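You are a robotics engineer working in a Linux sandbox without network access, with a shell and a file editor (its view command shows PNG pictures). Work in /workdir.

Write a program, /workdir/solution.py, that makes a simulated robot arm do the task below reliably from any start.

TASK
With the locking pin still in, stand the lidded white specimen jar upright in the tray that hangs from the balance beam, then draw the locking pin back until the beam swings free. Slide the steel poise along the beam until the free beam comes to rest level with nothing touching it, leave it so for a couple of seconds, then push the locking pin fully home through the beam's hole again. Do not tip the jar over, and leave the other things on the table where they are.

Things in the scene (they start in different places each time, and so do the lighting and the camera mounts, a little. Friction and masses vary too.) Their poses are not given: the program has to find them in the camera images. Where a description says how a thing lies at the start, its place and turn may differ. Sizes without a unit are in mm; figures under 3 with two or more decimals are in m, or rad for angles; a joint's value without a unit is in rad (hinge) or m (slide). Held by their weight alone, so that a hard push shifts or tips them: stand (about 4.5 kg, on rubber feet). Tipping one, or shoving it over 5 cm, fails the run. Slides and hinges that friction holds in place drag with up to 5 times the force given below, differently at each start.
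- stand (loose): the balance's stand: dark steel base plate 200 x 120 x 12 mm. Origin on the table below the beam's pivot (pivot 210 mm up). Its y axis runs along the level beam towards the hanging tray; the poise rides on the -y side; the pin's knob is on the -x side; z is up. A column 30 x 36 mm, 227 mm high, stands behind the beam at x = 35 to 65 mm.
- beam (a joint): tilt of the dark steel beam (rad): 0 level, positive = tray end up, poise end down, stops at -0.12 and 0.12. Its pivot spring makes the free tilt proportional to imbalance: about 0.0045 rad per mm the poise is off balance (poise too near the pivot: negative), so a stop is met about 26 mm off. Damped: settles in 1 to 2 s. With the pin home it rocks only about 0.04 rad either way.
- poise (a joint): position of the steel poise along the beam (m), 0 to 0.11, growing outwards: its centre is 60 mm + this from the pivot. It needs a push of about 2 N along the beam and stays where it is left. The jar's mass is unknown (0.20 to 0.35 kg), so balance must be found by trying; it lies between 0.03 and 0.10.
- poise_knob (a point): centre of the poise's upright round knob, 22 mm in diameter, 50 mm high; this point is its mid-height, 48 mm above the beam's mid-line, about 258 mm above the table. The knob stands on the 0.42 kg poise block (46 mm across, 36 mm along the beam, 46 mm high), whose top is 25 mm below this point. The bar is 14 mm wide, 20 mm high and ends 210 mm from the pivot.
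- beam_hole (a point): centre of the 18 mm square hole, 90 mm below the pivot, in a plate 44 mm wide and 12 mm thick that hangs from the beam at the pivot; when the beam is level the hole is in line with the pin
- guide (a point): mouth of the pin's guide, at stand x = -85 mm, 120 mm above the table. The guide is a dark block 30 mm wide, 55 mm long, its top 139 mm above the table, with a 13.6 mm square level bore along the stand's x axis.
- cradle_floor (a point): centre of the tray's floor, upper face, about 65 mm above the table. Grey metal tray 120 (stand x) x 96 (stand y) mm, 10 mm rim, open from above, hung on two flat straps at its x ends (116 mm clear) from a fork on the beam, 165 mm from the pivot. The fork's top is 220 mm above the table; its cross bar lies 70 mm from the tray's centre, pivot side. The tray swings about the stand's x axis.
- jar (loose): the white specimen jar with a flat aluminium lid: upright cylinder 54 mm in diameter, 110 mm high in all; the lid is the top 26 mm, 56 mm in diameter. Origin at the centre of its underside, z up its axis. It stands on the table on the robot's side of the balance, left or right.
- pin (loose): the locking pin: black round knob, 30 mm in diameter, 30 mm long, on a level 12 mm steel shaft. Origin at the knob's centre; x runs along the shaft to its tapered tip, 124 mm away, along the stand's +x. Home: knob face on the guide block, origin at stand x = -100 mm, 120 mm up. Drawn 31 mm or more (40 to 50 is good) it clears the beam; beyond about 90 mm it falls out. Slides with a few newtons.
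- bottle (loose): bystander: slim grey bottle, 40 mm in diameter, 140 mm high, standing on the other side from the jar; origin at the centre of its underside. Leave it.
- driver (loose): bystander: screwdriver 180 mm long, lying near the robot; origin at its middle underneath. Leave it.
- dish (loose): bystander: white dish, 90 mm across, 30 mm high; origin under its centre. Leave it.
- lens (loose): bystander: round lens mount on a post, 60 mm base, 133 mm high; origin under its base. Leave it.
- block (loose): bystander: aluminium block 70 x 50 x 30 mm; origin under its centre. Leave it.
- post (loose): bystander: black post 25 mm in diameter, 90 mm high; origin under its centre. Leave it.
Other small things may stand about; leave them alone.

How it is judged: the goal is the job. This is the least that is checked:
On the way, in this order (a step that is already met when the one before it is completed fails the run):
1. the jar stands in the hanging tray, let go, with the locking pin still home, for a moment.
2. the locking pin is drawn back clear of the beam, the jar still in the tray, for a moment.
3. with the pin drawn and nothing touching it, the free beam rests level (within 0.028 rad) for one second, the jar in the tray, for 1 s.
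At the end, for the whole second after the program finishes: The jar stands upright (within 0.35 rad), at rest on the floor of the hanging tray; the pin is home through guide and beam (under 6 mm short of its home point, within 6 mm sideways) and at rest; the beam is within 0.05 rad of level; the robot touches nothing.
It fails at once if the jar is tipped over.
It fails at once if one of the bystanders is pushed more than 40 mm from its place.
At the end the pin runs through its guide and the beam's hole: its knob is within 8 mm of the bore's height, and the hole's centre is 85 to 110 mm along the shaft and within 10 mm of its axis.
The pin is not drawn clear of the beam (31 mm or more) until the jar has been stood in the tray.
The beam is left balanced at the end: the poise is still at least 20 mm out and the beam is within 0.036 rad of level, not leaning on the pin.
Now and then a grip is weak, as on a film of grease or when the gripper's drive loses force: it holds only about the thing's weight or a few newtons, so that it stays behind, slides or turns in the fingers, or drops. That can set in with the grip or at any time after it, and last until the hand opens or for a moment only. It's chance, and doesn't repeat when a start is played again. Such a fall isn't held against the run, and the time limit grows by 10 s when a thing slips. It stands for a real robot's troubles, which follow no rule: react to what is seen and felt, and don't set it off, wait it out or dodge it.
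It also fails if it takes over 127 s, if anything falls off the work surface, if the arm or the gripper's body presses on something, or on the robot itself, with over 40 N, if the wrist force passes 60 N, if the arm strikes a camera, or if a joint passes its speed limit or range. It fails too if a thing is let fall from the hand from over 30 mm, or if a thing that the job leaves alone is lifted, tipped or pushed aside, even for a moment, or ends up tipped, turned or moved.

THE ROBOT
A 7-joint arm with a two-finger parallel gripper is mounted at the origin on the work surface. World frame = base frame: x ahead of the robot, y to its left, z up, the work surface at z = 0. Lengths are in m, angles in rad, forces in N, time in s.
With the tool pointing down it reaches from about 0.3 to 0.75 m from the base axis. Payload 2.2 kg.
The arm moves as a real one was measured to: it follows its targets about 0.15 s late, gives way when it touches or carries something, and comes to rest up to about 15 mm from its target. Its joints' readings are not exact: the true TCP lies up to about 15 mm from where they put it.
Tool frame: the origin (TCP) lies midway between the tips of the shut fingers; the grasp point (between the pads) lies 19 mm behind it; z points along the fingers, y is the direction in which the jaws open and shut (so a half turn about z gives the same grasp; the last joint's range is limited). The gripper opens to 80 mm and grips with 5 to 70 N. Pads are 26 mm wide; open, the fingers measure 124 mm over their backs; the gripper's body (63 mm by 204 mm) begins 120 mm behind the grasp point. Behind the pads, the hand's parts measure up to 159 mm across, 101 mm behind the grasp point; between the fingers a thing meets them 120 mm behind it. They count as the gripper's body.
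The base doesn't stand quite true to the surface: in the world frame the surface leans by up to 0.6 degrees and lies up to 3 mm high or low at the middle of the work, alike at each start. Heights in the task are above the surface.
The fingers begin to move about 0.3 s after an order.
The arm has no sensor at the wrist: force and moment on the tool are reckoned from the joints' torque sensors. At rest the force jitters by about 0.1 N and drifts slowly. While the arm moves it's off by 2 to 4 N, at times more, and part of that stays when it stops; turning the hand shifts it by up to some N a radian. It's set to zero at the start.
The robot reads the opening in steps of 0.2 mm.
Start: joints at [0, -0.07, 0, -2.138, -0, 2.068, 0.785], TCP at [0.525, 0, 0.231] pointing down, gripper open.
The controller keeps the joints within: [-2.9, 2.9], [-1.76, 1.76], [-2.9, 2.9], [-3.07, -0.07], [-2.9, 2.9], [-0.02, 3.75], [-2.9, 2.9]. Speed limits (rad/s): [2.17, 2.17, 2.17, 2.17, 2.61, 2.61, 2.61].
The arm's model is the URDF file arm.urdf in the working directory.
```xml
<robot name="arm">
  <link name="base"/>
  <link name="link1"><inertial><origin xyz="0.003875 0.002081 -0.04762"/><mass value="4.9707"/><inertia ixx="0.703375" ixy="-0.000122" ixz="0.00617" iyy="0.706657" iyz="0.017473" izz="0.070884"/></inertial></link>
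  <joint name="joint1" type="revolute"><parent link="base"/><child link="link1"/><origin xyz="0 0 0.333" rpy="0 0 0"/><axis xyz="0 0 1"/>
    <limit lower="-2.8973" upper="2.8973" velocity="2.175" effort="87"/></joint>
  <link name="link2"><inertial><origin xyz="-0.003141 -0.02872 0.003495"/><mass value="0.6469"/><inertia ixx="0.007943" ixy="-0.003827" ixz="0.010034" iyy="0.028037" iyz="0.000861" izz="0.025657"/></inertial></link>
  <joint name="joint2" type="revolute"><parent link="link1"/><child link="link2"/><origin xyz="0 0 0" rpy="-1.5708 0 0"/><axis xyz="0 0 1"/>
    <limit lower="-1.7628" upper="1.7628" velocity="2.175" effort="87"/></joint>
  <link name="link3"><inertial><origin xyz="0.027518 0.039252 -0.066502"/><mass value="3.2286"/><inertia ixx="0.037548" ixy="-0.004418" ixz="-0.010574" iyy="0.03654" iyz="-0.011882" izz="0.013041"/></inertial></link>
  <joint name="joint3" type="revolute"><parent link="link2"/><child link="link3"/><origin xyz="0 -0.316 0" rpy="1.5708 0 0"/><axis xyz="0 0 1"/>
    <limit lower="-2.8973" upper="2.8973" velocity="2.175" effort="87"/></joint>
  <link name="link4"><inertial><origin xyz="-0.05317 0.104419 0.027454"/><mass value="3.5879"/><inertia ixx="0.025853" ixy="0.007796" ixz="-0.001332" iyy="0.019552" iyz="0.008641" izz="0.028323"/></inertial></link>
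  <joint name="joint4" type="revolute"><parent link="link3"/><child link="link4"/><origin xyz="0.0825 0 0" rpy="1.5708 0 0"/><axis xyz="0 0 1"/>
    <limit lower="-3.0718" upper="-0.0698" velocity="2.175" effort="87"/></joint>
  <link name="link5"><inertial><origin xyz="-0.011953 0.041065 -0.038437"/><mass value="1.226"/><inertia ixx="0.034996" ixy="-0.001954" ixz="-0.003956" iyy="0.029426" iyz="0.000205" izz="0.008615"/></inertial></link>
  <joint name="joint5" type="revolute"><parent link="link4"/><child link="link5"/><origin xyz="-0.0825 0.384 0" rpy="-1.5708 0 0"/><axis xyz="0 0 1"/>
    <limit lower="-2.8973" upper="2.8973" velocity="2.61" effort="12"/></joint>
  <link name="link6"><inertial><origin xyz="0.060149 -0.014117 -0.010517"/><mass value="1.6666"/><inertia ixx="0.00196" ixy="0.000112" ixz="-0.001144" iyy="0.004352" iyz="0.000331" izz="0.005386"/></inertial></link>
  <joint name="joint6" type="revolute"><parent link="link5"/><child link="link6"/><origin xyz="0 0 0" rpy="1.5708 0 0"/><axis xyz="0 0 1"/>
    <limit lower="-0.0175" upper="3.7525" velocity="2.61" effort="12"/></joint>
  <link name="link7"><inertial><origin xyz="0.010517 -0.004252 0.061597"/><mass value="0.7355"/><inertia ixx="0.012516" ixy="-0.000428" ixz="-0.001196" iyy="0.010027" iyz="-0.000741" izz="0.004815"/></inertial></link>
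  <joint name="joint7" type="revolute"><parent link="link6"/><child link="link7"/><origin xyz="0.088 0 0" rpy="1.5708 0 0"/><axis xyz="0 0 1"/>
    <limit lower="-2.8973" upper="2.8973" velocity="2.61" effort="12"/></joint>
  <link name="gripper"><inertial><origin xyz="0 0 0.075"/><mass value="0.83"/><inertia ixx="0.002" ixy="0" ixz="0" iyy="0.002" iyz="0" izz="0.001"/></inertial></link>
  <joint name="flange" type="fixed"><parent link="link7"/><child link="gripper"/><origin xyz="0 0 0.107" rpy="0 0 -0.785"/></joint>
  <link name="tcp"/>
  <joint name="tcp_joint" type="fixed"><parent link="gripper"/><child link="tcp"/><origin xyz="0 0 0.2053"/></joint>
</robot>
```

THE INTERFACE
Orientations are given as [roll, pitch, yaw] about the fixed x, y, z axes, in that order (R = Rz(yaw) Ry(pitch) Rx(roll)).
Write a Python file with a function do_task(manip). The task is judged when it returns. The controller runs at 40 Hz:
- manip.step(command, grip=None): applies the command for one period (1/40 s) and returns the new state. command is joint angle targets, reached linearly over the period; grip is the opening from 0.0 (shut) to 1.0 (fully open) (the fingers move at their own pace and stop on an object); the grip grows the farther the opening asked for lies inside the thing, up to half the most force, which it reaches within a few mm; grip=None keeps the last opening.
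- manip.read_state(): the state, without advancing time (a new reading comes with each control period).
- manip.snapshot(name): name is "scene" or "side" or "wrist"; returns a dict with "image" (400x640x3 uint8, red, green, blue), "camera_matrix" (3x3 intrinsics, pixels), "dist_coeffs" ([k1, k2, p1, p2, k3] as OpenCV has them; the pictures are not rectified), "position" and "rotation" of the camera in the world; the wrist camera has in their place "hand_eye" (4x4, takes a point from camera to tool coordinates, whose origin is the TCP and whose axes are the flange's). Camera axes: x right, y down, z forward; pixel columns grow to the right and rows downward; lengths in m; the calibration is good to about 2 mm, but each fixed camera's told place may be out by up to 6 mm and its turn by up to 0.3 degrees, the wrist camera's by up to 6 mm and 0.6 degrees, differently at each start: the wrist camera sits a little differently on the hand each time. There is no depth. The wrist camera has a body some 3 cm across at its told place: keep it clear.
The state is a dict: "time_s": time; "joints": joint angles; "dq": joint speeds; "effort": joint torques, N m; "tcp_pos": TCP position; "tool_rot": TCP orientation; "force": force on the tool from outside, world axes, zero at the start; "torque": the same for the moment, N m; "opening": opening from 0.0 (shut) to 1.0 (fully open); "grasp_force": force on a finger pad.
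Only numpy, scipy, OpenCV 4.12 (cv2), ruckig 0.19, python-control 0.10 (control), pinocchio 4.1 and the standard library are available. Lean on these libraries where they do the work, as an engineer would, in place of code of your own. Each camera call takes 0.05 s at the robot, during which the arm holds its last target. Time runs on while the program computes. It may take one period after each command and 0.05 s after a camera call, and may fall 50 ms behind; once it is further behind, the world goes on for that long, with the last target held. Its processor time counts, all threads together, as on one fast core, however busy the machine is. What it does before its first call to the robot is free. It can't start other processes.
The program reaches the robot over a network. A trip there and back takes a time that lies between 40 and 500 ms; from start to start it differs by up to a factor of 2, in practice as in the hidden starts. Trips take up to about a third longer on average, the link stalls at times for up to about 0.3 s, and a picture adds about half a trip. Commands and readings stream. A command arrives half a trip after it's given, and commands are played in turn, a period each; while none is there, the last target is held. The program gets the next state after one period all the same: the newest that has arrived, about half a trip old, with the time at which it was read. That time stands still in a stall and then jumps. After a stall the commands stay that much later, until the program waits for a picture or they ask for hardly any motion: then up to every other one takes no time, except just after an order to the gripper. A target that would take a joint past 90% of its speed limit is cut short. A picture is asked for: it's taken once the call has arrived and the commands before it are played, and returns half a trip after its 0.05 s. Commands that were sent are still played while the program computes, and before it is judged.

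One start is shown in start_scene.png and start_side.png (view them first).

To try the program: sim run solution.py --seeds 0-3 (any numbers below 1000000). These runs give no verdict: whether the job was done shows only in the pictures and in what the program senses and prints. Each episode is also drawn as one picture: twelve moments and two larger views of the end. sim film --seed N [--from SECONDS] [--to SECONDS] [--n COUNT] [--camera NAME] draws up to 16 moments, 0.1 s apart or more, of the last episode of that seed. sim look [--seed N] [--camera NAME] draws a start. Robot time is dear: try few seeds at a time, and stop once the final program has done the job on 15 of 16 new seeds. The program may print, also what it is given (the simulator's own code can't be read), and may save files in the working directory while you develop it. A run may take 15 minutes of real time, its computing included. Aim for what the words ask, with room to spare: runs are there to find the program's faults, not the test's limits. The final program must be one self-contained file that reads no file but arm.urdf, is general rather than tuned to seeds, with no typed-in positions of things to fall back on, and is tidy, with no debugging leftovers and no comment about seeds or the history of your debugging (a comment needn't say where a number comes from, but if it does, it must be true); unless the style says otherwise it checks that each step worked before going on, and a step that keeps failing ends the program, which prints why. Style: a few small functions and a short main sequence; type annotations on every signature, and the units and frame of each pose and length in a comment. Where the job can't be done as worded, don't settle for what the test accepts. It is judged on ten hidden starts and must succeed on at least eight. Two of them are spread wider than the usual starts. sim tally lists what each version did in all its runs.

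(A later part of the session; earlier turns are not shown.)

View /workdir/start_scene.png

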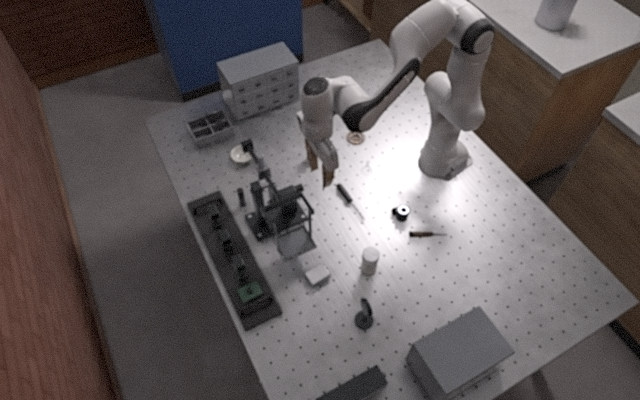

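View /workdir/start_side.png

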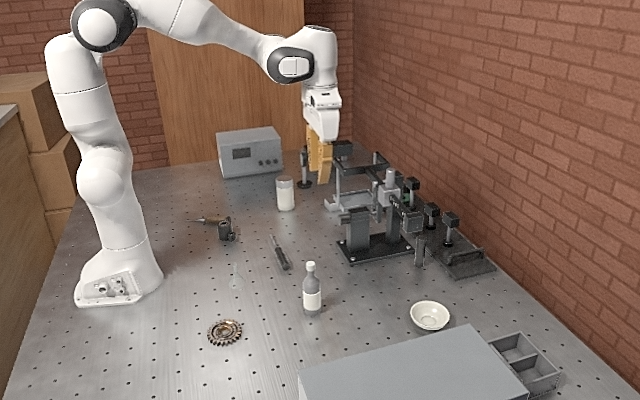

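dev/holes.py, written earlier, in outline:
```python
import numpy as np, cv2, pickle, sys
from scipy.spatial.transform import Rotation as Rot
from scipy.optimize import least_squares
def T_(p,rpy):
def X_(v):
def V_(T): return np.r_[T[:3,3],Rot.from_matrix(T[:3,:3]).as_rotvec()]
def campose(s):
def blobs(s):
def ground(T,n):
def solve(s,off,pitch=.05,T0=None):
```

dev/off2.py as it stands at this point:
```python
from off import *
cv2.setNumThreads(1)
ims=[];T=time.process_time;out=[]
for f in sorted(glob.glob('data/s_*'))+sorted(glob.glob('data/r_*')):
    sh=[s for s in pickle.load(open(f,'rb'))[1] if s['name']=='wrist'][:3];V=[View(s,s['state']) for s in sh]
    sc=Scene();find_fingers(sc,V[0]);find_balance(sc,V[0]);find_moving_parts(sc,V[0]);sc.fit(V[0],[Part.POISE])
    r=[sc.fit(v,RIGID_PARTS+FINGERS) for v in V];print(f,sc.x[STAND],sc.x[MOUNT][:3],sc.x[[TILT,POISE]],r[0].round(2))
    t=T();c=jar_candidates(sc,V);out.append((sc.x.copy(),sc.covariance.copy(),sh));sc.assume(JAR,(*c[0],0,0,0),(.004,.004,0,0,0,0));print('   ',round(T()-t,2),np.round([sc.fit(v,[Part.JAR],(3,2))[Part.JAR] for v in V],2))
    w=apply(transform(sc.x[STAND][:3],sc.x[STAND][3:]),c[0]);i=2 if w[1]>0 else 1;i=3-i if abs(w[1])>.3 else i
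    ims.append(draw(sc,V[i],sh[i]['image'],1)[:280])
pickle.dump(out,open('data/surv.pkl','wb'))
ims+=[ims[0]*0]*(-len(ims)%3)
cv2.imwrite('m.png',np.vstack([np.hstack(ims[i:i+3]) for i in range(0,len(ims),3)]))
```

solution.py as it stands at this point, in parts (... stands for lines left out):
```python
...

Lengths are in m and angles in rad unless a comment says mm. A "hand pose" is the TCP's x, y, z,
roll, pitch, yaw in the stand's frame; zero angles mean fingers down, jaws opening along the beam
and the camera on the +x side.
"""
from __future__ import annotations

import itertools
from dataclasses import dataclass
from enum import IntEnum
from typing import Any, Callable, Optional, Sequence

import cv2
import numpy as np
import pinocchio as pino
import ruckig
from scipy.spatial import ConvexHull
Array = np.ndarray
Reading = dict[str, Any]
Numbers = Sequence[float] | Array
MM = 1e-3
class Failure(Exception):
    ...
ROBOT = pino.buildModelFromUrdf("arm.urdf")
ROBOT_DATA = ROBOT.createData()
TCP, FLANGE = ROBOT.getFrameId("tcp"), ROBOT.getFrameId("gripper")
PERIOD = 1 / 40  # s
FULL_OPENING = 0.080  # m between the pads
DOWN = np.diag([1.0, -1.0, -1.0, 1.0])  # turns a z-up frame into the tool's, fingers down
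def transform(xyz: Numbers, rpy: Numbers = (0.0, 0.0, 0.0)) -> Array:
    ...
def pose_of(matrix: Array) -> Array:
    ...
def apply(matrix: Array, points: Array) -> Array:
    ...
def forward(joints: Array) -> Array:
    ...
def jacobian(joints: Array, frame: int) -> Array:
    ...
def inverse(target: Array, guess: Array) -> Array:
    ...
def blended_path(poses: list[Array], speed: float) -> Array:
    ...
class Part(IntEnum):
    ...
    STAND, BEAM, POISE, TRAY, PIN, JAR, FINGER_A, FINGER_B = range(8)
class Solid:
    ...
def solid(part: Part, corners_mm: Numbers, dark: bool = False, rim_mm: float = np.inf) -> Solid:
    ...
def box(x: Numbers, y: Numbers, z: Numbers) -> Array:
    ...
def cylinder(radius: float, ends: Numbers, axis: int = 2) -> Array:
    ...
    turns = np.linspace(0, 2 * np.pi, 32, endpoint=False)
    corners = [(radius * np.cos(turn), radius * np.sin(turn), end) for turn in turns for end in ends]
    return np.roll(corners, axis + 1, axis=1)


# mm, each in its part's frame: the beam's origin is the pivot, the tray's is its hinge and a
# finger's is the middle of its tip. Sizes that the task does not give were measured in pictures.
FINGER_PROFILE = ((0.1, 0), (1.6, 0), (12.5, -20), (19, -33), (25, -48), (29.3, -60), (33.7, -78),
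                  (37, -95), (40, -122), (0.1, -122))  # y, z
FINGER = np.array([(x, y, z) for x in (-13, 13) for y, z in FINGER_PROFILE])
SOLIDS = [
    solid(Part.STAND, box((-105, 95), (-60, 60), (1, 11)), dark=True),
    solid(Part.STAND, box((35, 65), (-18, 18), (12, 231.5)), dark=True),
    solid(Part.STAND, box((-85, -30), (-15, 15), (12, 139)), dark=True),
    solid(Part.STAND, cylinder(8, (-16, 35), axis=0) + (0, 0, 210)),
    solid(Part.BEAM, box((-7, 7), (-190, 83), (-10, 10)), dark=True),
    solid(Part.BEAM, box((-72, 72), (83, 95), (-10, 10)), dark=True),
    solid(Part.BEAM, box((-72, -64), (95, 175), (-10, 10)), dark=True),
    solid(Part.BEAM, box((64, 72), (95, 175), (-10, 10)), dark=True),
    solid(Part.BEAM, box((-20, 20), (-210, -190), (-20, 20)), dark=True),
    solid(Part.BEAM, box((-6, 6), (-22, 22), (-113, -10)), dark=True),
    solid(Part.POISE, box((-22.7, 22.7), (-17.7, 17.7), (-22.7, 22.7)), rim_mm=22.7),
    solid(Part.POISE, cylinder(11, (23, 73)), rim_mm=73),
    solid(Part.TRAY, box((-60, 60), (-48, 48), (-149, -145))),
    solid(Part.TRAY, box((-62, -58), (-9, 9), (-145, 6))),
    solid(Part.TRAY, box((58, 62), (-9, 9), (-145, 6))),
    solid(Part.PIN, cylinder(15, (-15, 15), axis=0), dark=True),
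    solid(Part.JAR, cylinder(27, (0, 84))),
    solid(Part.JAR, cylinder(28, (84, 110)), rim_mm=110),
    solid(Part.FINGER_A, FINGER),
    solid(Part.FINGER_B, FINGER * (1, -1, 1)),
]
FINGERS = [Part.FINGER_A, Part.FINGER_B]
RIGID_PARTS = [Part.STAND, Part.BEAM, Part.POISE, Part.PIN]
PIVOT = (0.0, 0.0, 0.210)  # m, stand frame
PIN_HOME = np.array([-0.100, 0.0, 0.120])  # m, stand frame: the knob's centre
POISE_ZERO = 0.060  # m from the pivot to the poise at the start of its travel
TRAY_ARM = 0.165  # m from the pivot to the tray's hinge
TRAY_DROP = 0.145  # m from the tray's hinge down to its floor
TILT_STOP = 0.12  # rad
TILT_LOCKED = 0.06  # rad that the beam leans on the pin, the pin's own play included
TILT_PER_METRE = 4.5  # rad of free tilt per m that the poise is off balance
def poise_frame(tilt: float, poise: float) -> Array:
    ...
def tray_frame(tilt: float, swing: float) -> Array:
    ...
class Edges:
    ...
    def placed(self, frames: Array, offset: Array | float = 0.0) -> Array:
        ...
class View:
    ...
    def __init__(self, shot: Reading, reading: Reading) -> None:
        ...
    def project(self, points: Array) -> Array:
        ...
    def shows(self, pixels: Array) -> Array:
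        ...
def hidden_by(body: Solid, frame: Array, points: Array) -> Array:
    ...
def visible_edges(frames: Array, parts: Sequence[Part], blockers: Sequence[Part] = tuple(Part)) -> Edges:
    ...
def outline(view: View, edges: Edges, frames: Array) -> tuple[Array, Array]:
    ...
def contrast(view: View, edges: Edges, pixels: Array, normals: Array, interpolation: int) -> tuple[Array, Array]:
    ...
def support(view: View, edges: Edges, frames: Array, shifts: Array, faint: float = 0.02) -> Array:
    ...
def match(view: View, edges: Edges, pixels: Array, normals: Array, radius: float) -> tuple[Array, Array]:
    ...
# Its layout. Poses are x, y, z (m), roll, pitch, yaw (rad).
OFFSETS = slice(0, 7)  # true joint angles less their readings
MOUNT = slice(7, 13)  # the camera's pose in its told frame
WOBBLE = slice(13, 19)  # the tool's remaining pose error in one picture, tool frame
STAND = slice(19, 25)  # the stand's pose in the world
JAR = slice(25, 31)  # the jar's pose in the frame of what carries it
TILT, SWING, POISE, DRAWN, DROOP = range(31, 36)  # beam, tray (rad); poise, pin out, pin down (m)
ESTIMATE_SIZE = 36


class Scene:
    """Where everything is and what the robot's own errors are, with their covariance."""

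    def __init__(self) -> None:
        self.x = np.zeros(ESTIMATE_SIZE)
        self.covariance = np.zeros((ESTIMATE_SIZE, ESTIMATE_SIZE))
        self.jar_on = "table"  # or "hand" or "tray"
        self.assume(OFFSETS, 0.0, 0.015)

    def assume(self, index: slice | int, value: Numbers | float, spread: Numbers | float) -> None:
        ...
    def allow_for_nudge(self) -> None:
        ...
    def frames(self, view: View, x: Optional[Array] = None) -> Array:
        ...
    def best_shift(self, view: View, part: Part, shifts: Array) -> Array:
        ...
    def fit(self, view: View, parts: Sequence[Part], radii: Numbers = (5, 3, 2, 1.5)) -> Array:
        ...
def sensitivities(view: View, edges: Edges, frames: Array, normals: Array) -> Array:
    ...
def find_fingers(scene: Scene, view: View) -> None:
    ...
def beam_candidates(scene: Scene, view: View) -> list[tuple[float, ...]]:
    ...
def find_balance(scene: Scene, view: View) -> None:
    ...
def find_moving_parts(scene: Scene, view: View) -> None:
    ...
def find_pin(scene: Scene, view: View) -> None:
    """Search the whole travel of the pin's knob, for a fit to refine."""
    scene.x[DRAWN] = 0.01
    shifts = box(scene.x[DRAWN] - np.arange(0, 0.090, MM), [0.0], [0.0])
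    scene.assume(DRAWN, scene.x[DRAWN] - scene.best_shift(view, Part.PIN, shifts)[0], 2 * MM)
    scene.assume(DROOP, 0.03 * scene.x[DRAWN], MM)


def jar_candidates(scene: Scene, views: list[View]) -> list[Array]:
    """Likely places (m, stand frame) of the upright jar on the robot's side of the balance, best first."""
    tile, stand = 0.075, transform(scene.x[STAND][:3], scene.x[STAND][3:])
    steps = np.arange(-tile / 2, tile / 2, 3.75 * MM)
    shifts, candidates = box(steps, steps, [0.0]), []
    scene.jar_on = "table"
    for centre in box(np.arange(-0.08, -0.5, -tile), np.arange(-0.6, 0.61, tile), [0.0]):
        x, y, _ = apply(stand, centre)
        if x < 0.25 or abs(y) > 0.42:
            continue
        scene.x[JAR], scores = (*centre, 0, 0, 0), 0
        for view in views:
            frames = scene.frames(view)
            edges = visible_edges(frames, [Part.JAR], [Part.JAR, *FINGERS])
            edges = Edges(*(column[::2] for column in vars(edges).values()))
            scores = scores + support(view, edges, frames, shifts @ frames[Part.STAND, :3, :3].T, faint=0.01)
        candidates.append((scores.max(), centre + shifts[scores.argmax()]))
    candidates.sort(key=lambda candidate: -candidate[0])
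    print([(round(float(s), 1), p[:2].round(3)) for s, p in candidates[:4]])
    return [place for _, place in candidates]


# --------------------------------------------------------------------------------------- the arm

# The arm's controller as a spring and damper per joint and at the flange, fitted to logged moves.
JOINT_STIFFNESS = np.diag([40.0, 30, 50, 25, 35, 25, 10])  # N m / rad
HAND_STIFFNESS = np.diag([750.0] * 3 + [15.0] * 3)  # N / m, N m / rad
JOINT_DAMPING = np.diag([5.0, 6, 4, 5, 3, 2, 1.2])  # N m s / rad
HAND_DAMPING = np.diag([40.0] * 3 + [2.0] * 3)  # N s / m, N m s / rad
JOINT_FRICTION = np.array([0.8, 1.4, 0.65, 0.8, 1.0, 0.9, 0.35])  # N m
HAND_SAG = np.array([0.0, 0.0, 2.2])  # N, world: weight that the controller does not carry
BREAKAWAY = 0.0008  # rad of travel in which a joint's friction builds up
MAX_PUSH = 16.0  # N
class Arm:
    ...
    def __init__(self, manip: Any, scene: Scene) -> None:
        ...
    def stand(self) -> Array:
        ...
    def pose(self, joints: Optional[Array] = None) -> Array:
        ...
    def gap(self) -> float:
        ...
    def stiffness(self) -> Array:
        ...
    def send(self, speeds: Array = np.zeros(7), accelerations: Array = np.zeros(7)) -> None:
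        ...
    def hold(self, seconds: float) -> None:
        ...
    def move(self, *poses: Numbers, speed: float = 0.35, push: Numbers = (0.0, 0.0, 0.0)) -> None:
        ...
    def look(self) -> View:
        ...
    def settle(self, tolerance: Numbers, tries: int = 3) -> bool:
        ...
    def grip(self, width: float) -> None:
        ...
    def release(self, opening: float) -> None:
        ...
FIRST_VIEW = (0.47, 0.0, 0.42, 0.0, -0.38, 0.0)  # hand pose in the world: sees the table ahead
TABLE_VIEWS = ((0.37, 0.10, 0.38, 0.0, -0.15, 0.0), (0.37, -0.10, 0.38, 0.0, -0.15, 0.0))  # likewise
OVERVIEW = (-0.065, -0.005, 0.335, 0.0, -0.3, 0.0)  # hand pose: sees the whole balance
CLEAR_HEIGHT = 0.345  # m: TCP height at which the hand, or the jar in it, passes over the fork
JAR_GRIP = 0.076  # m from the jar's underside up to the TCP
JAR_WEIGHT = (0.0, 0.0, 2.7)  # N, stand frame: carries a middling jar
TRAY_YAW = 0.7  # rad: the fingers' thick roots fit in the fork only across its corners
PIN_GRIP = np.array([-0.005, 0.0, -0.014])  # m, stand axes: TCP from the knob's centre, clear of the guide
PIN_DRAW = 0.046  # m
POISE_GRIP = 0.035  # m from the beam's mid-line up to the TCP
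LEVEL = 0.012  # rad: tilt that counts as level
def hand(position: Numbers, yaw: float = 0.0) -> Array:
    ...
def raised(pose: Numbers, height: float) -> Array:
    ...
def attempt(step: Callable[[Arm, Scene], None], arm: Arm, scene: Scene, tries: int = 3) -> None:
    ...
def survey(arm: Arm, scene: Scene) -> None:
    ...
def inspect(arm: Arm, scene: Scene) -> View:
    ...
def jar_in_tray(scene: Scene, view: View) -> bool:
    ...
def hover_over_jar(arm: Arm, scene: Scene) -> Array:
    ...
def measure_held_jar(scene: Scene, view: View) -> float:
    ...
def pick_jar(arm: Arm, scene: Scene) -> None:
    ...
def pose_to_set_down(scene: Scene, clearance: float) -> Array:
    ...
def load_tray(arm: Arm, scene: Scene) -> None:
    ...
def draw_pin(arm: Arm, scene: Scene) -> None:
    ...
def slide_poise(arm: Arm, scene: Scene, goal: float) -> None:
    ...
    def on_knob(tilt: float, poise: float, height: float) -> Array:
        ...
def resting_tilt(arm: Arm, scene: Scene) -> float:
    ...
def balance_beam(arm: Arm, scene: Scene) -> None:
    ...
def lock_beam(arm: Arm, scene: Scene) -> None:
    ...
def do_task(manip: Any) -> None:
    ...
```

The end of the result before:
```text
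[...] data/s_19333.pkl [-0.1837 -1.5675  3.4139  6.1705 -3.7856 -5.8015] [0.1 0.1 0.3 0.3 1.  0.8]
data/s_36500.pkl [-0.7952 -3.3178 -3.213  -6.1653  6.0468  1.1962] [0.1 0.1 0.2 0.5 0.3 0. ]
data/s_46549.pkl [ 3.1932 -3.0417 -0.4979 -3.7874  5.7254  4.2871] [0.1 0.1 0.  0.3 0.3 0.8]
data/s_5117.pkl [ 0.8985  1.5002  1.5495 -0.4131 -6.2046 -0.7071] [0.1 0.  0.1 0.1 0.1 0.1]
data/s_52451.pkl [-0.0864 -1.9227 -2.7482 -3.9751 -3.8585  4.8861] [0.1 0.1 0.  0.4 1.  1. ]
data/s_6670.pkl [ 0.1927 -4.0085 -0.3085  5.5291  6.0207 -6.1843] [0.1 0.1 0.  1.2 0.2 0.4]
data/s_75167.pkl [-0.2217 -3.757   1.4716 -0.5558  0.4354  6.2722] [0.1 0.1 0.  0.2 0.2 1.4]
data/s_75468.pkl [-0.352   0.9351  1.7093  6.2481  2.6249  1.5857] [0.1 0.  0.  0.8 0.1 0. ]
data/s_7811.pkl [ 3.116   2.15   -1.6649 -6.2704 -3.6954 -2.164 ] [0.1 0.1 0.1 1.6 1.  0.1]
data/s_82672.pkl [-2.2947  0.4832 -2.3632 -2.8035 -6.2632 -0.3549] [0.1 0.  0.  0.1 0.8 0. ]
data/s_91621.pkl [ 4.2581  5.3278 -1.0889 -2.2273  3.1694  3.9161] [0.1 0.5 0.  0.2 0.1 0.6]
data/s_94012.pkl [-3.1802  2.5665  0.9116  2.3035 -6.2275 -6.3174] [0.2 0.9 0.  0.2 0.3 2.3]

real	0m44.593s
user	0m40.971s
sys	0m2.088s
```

```bash
cd /workdir; cat > dev/f3.py <<'E'
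from holes import *
from scipy.ndimage import map_coordinates as mc
runs=pickle.load(open('data/pool.pkl','rb'))
S=[s for f,k in runs for s in k[:3]]
zk=np.array([0,-8,-16,-24,-33,-42,-51,-60,-69,-78,-95,-108.])
v=np.r_[13,13,0,0,np.interp(-zk,[0,20,33,48,60,78,95,122],[1.6,12.5,19,25,29.3,33.7,37,40])]
zb=np.r_[np.arange(-2,-78,-2.),np.arange(-95,-106,-2.)]
def pts(v):
    wp,wm,y0,z0=v[:4];P=[];T=[];G=[]
    for sg in(1,-1):
        t=np.interp(-zb,-zk,v[4:]);t2=np.interp(-zb+.5,-zk,v[4:])
        for z,a,b in zip(zb,t,t2):P.append((wp,sg*(40+a),z+z0));T.append((0,sg*(b-a),-.5));G.append(0)
        for z in np.arange(-2,-95,-3.):P.append((-wm,sg*(40+y0),z+z0));T.append((0,0,1));G.append(1)
        for x in np.arange(-11,12,1.5):P.append((x,sg*(40+y0),z0));T.append((1,0,0));G.append(2)
    return np.array(P)*1e-3,np.array(T)*1e-3,np.array(G)
def pr(s,P):
    H=s['hand_eye']@X_(s['mount']);p=(P-H[:3,3])@H[:3,:3];n=p[:,:2]/p[:,2:];n=n*(1+s['dist_coeffs'][0]*(n**2).sum(1,keepdims=True));K=s['camera_matrix'];return n*K[0,0]+K[:2,2]
for s in S:s['g']=cv2.GaussianBlur(s['image']@np.float32([.2,.35,.45]),(0,0),.8)
for R in(4,3,2.5,2,2):
    P,T,G=pts(v);M=[]
    for s in S:
        u=pr(s,P);t=pr(s,P+T)-u;t/=np.linalg.norm(t,axis=1)[:,None];nn=t[:,::-1]*[1,-1]
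        o=np.arange(-R-.5,R+.51,.125);U=u[:,None]+o[None,:,None]*nn[:,None];p=mc(s['g'],[U[...,1],U[...,0]],order=3);g=np.abs(p[:,8:]-p[:,:-8]);k=g.argmax(1)
        ok=(g.max(1)>4)&(k>0)&(k<g.shape[1]-1)&(u>6).all(1)&(u<[634,394]).all(1);M.append((s,ok,(u+nn*o[4:-4][k][:,None]),nn))
    def r(v):
        P=pts(v)[0];return np.r_[np.concatenate([((pr(s,P)-u)*nn).sum(1)[ok] for s,ok,u,nn in M]),(v[:2]-13)*100]
    o=least_squares(r,v,loss='soft_l1',f_scale=.4,max_nfev=10);v=o.x;print(v.round(1),np.median(abs(o.fun)))
P,T,G=pts(v);E=np.array([np.where(ok,((pr(s,P)-u)*nn).sum(1),np.nan) for s,ok,u,nn in M]);n=len(P)//2
for g in range(3):
    for sd in(0,1):
        m=(G==g)&((np.arange(len(P))>=n)==sd);print(g,sd,np.nanmedian(E[:,m],0)[::3].round(1),np.nanmedian(E[:,m],1).std().round(2))
ims=[]
for s in S[::6][:8]:
    im=cv2.resize(s['image'][210:310,200:470,::-1],None,fx=3.5,fy=3.5,interpolation=cv2.INTER_CUBIC)
    for u in (pr(s,P)-[200,210]+.5)*3.5-.5:cv2.circle(im,tuple((u*16).astype(int).tolist()),16,(255,0,0),-1,cv2.LINE_AA,4)
    ims.append(im)
cv2.imwrite('m.png',np.vstack([np.hstack(ims[i:i+2]) for i in range(0,8,2)]))
E
python dev/f3.py 2>&1 | grep -v -i warn
```

View /workdir/m.png

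```text
  m=(G==g)&((np.arange(len(P))>=n)==sd);print(g,sd,np.nanmedian(E[:,m],0)[::3].round(1),np.nanmedian(E[:,m],1).std().round(2))
[12.9 12.1  0.2 -1.4  1.5  5.3 10.3 13.7 18.2 21.9 26.  28.9 31.3 34.3 36.9 38.8] 0.6052874306608509
[13.  12.2  0.3 -1.   1.1  4.8  9.9 13.3 17.7 21.6 25.8 28.6 31.2 33.9 36.8 38.7] 0.596395286607435
[13.  12.2  0.3 -1.   1.1  4.9 10.  13.1 17.9 21.6 25.8 28.6 31.2 34.  36.9 38.7] 0.6040555991267114
[13.  12.1  0.3 -1.   1.1  4.8 10.  13.2 18.  21.6 25.7 28.6 31.2 33.9 37.  38.7] 0.5065695540085557
[13.  12.   0.3 -1.   1.1  4.8 10.  13.2 18.  21.6 25.7 28.7 31.1 34.  37.1 38.7] 0.4999180722843079
0 0 [ 0.   0.1 -0.   0.1 -0.2 -0.1  0.  -0.2 -0.1  0.1  0.4  1.2 -0.4 -0.4 -0.2] 0.54
0 1 [-0.1  0.   0.   0.1  0.1  0.1 -0.   0.3  0.3  0.1  0.2  0.1  0.2 -0.3 -0.1] 0.53
1 0 [ 0.3  0.1 -0.1 -0.3  0.3  0.4 -0.   0.4  0.5  0.4  0.4] 0.77
1 1 [ 0.2  0.2  0.4  0.4  0.2  0.2  0.2 -0.2 -0.3 -0.  -0.4] 0.78
2 0 [ 0.1  0.1 -0.   0.1 -0.   0.1] 0.27
2 1 [ 0.1  0.1  0.1  0.1  0.1 -0.1] nan
```

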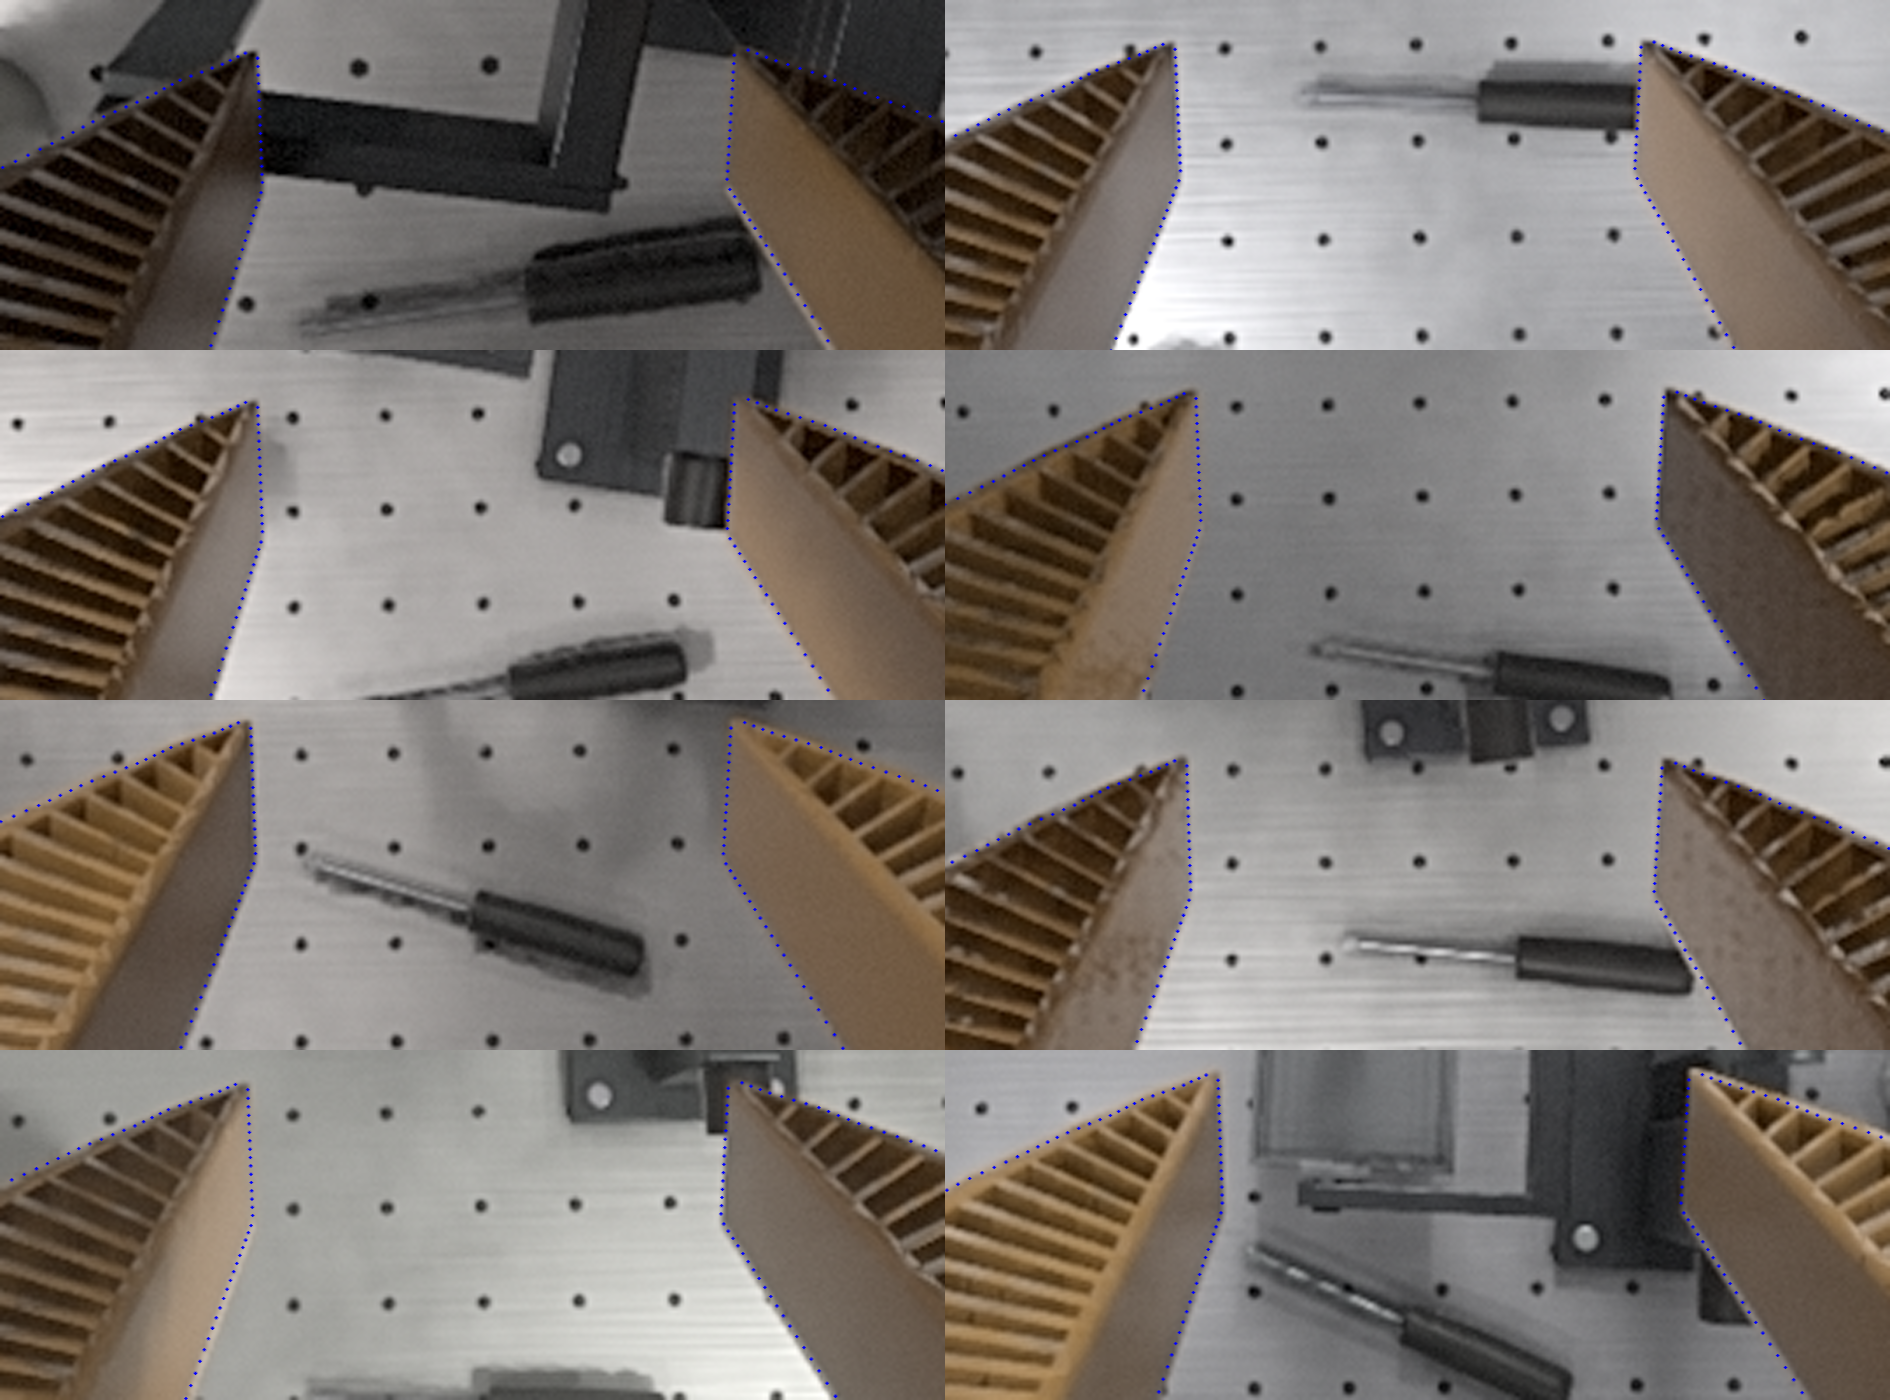

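```bash
cd /workdir; python - <<'E'
s=open('solution.py').read()
a=s.index('FINGER_PROFILE =');b=s.index('SOLIDS = [')
s=s[:a]+'''FINGER_PROFILE = ((0.3, -1), (1.1, -1), (9.8, -17), (18, -34), (25.6, -52), (28.7, -61), (34, -79),
                  (38.7, -109), (40, -122), (0.3, -122))  # y, z
FINGER = np.array([(x, y, z) for x in (-12, 13) for y, z in FINGER_PROFILE])
'''+s[b:]
s=s.replace("self.assume(OFFSETS, 0.0, 0.015)","self.assume(OFFSETS, USUAL_OFFSETS, 0.005)")
s=s.replace("ESTIMATE_SIZE = 36\n","ESTIMATE_SIZE = 36\nUSUAL_OFFSETS = (0.0, 0.002, 0.002, -0.002, 0.024, -0.012, 0.015)  # rad, from a camera calibration of this arm\n")
a=s.index('def jar_candidates');b=s.index('# --------------------------------------------------------------------------------------- the arm')
s=s[:a]+'''def without_known_parts(scene: Scene, view: View) -> View:
    """A copy of the view with no gradient on the balance and the fingers."""
    frames, mask, blanked = scene.frames(view), np.zeros(view.grey.shape, np.uint8), copy.copy(view)
    for body in SOLIDS:
        if body.part != Part.JAR:
            corners = view.project(apply(frames[body.part], body.corners))
            cv2.fillConvexPoly(mask, cv2.convexHull(corners.round().astype(np.int32)), 1)
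    blanked.gradient = np.where(cv2.dilate(mask, np.ones((7, 7)))[..., None], np.float32(0), view.gradient)
    return blanked


def jar_candidates(scene: Scene, views: list[View]) -> list[Array]:
    """Likely places (m, stand frame) of the upright jar on the robot's side of the balance, best first."""
    tile, stand = 0.075, transform(scene.x[STAND][:3], scene.x[STAND][3:])
    steps = np.arange(-tile / 2, tile / 2, 3 * MM)
    shifts, views, found = box(steps, steps, [0.0]), [without_known_parts(scene, view) for view in views], []
    scene.jar_on = "table"
    for centre in box(np.arange(0.03, -0.5, -tile), np.arange(-0.6, 0.61, tile), [0.0]):
        x, y, _ = apply(stand, centre)
        if x < 0.26 or abs(y) > 0.42:
            continue
        scene.x[JAR], scores = (*centre, 0, 0, 0), 0
        for view in views:
            frames = scene.frames(view)
            edges = Edges(*(column[::2] for column in vars(visible_edges(frames, [Part.JAR], [Part.JAR])).values()))
            scores = scores + support(view, edges, frames, shifts @ frames[Part.STAND, :3, :3].T, faint=0.01)
        found.append((scores.max(), centre + shifts[scores.argmax()]))
    places = []
    for score, place in sorted(found, key=lambda pair: -pair[0]):
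        if all(np.linalg.norm(place - other) > 0.02 for other in places):
            places.append(place)
            if len(places) < 4: print(round(float(score), 1), place[:2].round(3), end=" ")
    print()
    return places


'''+s[b:]
s=s.replace("import itertools","import copy\nimport itertools")
open('solution.py','w').write(s)
s=open('dev/off2.py').read()
s=s.replace("print(f,sc.x[STAND],sc.x[MOUNT][:3],","print(f,sc.x[STAND],((sc.x[MOUNT]-PM[f])*1000).round(1),").replace("ims=[];","PM={f:k[0]['mount'] for f,k in pickle.load(open('data/pool.pkl','rb'))};ims=[];").replace("sc.fit(v,RIGID_PARTS+FINGERS)","sc.fit(v,RIGID_PARTS+FINGERS,(6,4,3,2,1.5))")
s=s.replace("i=2 if w[1]>0 else 1;i=3-i if abs(w[1])>.3 else i","i=1 if w[1]>0 else 2").replace("sorted(glob.glob('data/r_*'))","['data/r_12534.pkl']+sorted(glob.glob('data/p2_*'))")
open('dev/off2.py','w').write(s)
E
export OMP_NUM_THREADS=1 OPENBLAS_NUM_THREADS=1; python dev/off2.py
```

View /workdir/m.png

```text
data/s_19333.pkl [ 0.5757  0.1307 -0.0016 -0.0006 -0.0071 -0.1415] [-0.2 -0.3  2.3 -2.6  3.4  2.3] [0.0639 0.0089] [0.65 0.8  0.67 0.   0.   0.   0.86 0.75]
27.6 [-0.008 -0.422] 8.6 [-0.304 -0.044] 6.0 [-0.01   0.202] 
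    0.64 [0.54 0.69 0.66]
data/s_36500.pkl [ 0.6731 -0.0349 -0.0009 -0.0031 -0.0096  0.0314] [-0.3  0.   1.6 -0.5  2.6  0.2] [0.0558 0.0116] [0.69 0.73 0.66 0.   0.45 0.   0.92 0.88]
38.6 [-0.316  0.436] 10.9 [-0.328 -0.194] 9.5 [-0.265  0.463] 
    1.3 [0.84 0.57 1.11]
data/s_46549.pkl [ 0.5253 -0.1249  0.0003 -0.0008 -0.0097 -0.0476] [-0.1  0.8 -2.9  1.4 -3.1 -2.3] [0.0555 0.0055] [0.66 0.71 0.69 0.   0.   0.   0.81 0.72]
26.3 [-0.139  0.364] 6.8 [-0.115 -0.131] 5.2 [-0.085  0.052] 
    0.89 [0.   0.71 0.72]
data/s_5117.pkl [ 0.6369 -0.1075 -0.0012 -0.002  -0.0058 -0.1495] [-0.2 -0.2  1.1  0.5  0.3  0.9] [0.0572 0.0127] [0.61 0.86 0.81 0.   0.56 0.   0.75 0.81]
30.2 [-0.181  0.415] 12.5 [-0.073  0.496] 10.3 [0.023 0.304] 
    1.08 [0.62 0.48 0.73]
data/s_52451.pkl [ 0.663  -0.0652 -0.0005 -0.002  -0.0091  0.054 ] [ 0.1  0.4  0.6  3.  -0.3 -0.9] [0.0564 0.0102] [0.64 0.81 0.69 0.   0.69 0.   0.79 0.78]
26.3 [-0.292  0.418] 9.6 [-0.29 -0.2 ] 7.6 [-0.382  0.217] 
    1.16 [0.   0.78 0.81]
data/s_6670.pkl [ 0.6125 -0.025  -0.0012 -0.006  -0.0105  0.0742] [-0.3 -0.2  0.6 -2.2  1.  -0. ] [0.0514 0.0044] [0.65 0.84 0.79 0.   0.7  0.   0.85 0.88]
29.9 [-0.124 -0.317] 7.6 [-0.094  0.025] 6.9 [-0.187  0.289] 
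    1.25 [0.66 0.91 0.73]
data/s_75167.pkl [ 0.648  -0.0763 -0.0011 -0.0011 -0.0088 -0.0864] [-0.2  0.2  0.5  0.7  0.5  0.6] [0.0559 0.0044] [0.64 0.73 0.76 0.   0.38 0.   0.7  0.74]
40.7 [-0.178  0.31 ] 12.2 [-0.244 -0.215] 6.2 [-0.226  0.34 ] 
    1.4 [0.77 0.83 0.82]
data/s_75468.pkl [ 0.5976 -0.1095 -0.0019 -0.0039 -0.0047  0.0025] [ 0.7 -1.3  0.7 -6.1 -1.4  3. ] [0.0522 0.0089] [0.64 0.67 0.83 0.   0.35 0.   0.8  0.88]
24.5 [-0.172  0.307] 10.7 [-0.091  0.031] 9.3 [-0.172 -0.194] 
    1.22 [0.   0.76 0.85]
data/s_7811.pkl [ 0.6354  0.0441 -0.0011 -0.0004 -0.0092 -0.1697] [-0.2  0.5  1.7  1.5  3.2  0.4] [0.059  0.0141] [0.76 0.8  0.74 0.   0.72 0.   0.88 0.49]
51.8 [-0.208  0.187] 7.0 [-0.088 -0.023] 6.5 [0.017 0.232] 
    1.18 [0.85 0.53 0.76]
data/s_82672.pkl [ 0.5132 -0.1266 -0.0005 -0.0024 -0.0075 -0.0661] [-0.2  0.3 -1.1 -2.1 -1.3  0.8] [0.0579 0.0168] [0.59 0.69 0.77 0.   0.45 0.   0.94 0.73]
29.1 [-0.001 -0.143] 5.7 [-0.091  0.019] 4.9 [ 0.044 -0.101] 
    1.0 [0.92 0.92 0.78]
data/s_91621.pkl [ 0.5428 -0.1033 -0.0019 -0.0001 -0.0105  0.0019] [ 0.4 -0.3  0.4  0.4 -3.6  0.2] [0.0522 0.0148] [0.52 0.7  0.8  0.   0.25 0.   0.75 0.87]
46.3 [-0.058 -0.17 ] 14.1 [-0.118  0.403] 12.6 [-0.064  0.385] 
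    1.07 [0.68 0.95 0.71]
data/s_94012.pkl [ 0.5443 -0.0765 -0.0034 -0.0004 -0.0081 -0.0142] [ 0.1  0.2  2.2 -2.1 -0.   0.5] [0.0505 0.0061] [0.65 0.79 0.79 0.   0.56 0.   0.72 0.74]
27.5 [-0.253  0.418] 7.9 [-0.097 -0.035] 4.7 [-0.133 -0.245] 
    1.11 [0.   0.78 0.78]
data/r_12534.pkl [ 0.5598 -0.1075 -0.0017 -0.0011 -0.0075 -0.1791] [-0.4 -0.3 -0.3 -1.6  0.2 -1.6] [0.045  0.0175] [0.67 0.73 0.8  0.   0.64 0.   0.78 0.92]
23.5 [-0.175  0.28 ] 9.2 [-0.184  0.364] 9.2 [-0.085 -0.227] 
    0.86 [0.2 0.6 0.7]
data/p2_33017.pkl [ 0.6567  0.1575 -0.0012 -0.0028 -0.0097  0.1016] [ 0.4 -0.5  0.5 -2.   1.   4.2] [0.0543 0.009 ] [0.72 0.89 0.58 0.   0.45 0.   0.85 0.88]
27.0 [-0.19  0.01] 12.9 [-0.292 -0.454] 12.7 [-0.343 -0.434] 
    1.15 [0.75 0.5  0.61]
data/p2_3762.pkl [ 0.6312 -0.0595 -0.0004 -0.0032 -0.0108 -0.1254] [-0.4 -0.2  0.5 -0.5  0.9 -1.2] [0.0616 0.017 ] [0.67 0.76 0.66 0.   0.3  0.   0.81 0.91]
20.9 [-0.268 -0.269] 10.8 [-0.229  0.355] 10.4 [-0.235  0.385] 
    0.85 [0.   0.95 0.6 ]
data/p2_77742.pkl [ 0.6321  0.0012 -0.001  -0.0045 -0.0096  0.0999] [-0.5 -0.1  0.5 -0.5  1.6 -1.2] [0.0556 0.0083] [0.62 0.78 0.6  0.   0.25 0.   0.92 0.91]
30.2 [-0.205 -0.389] 17.0 [-0.106  0.307] 16.1 [-0.202  0.301] 
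    1.24 [0.72 0.   0.46]
```

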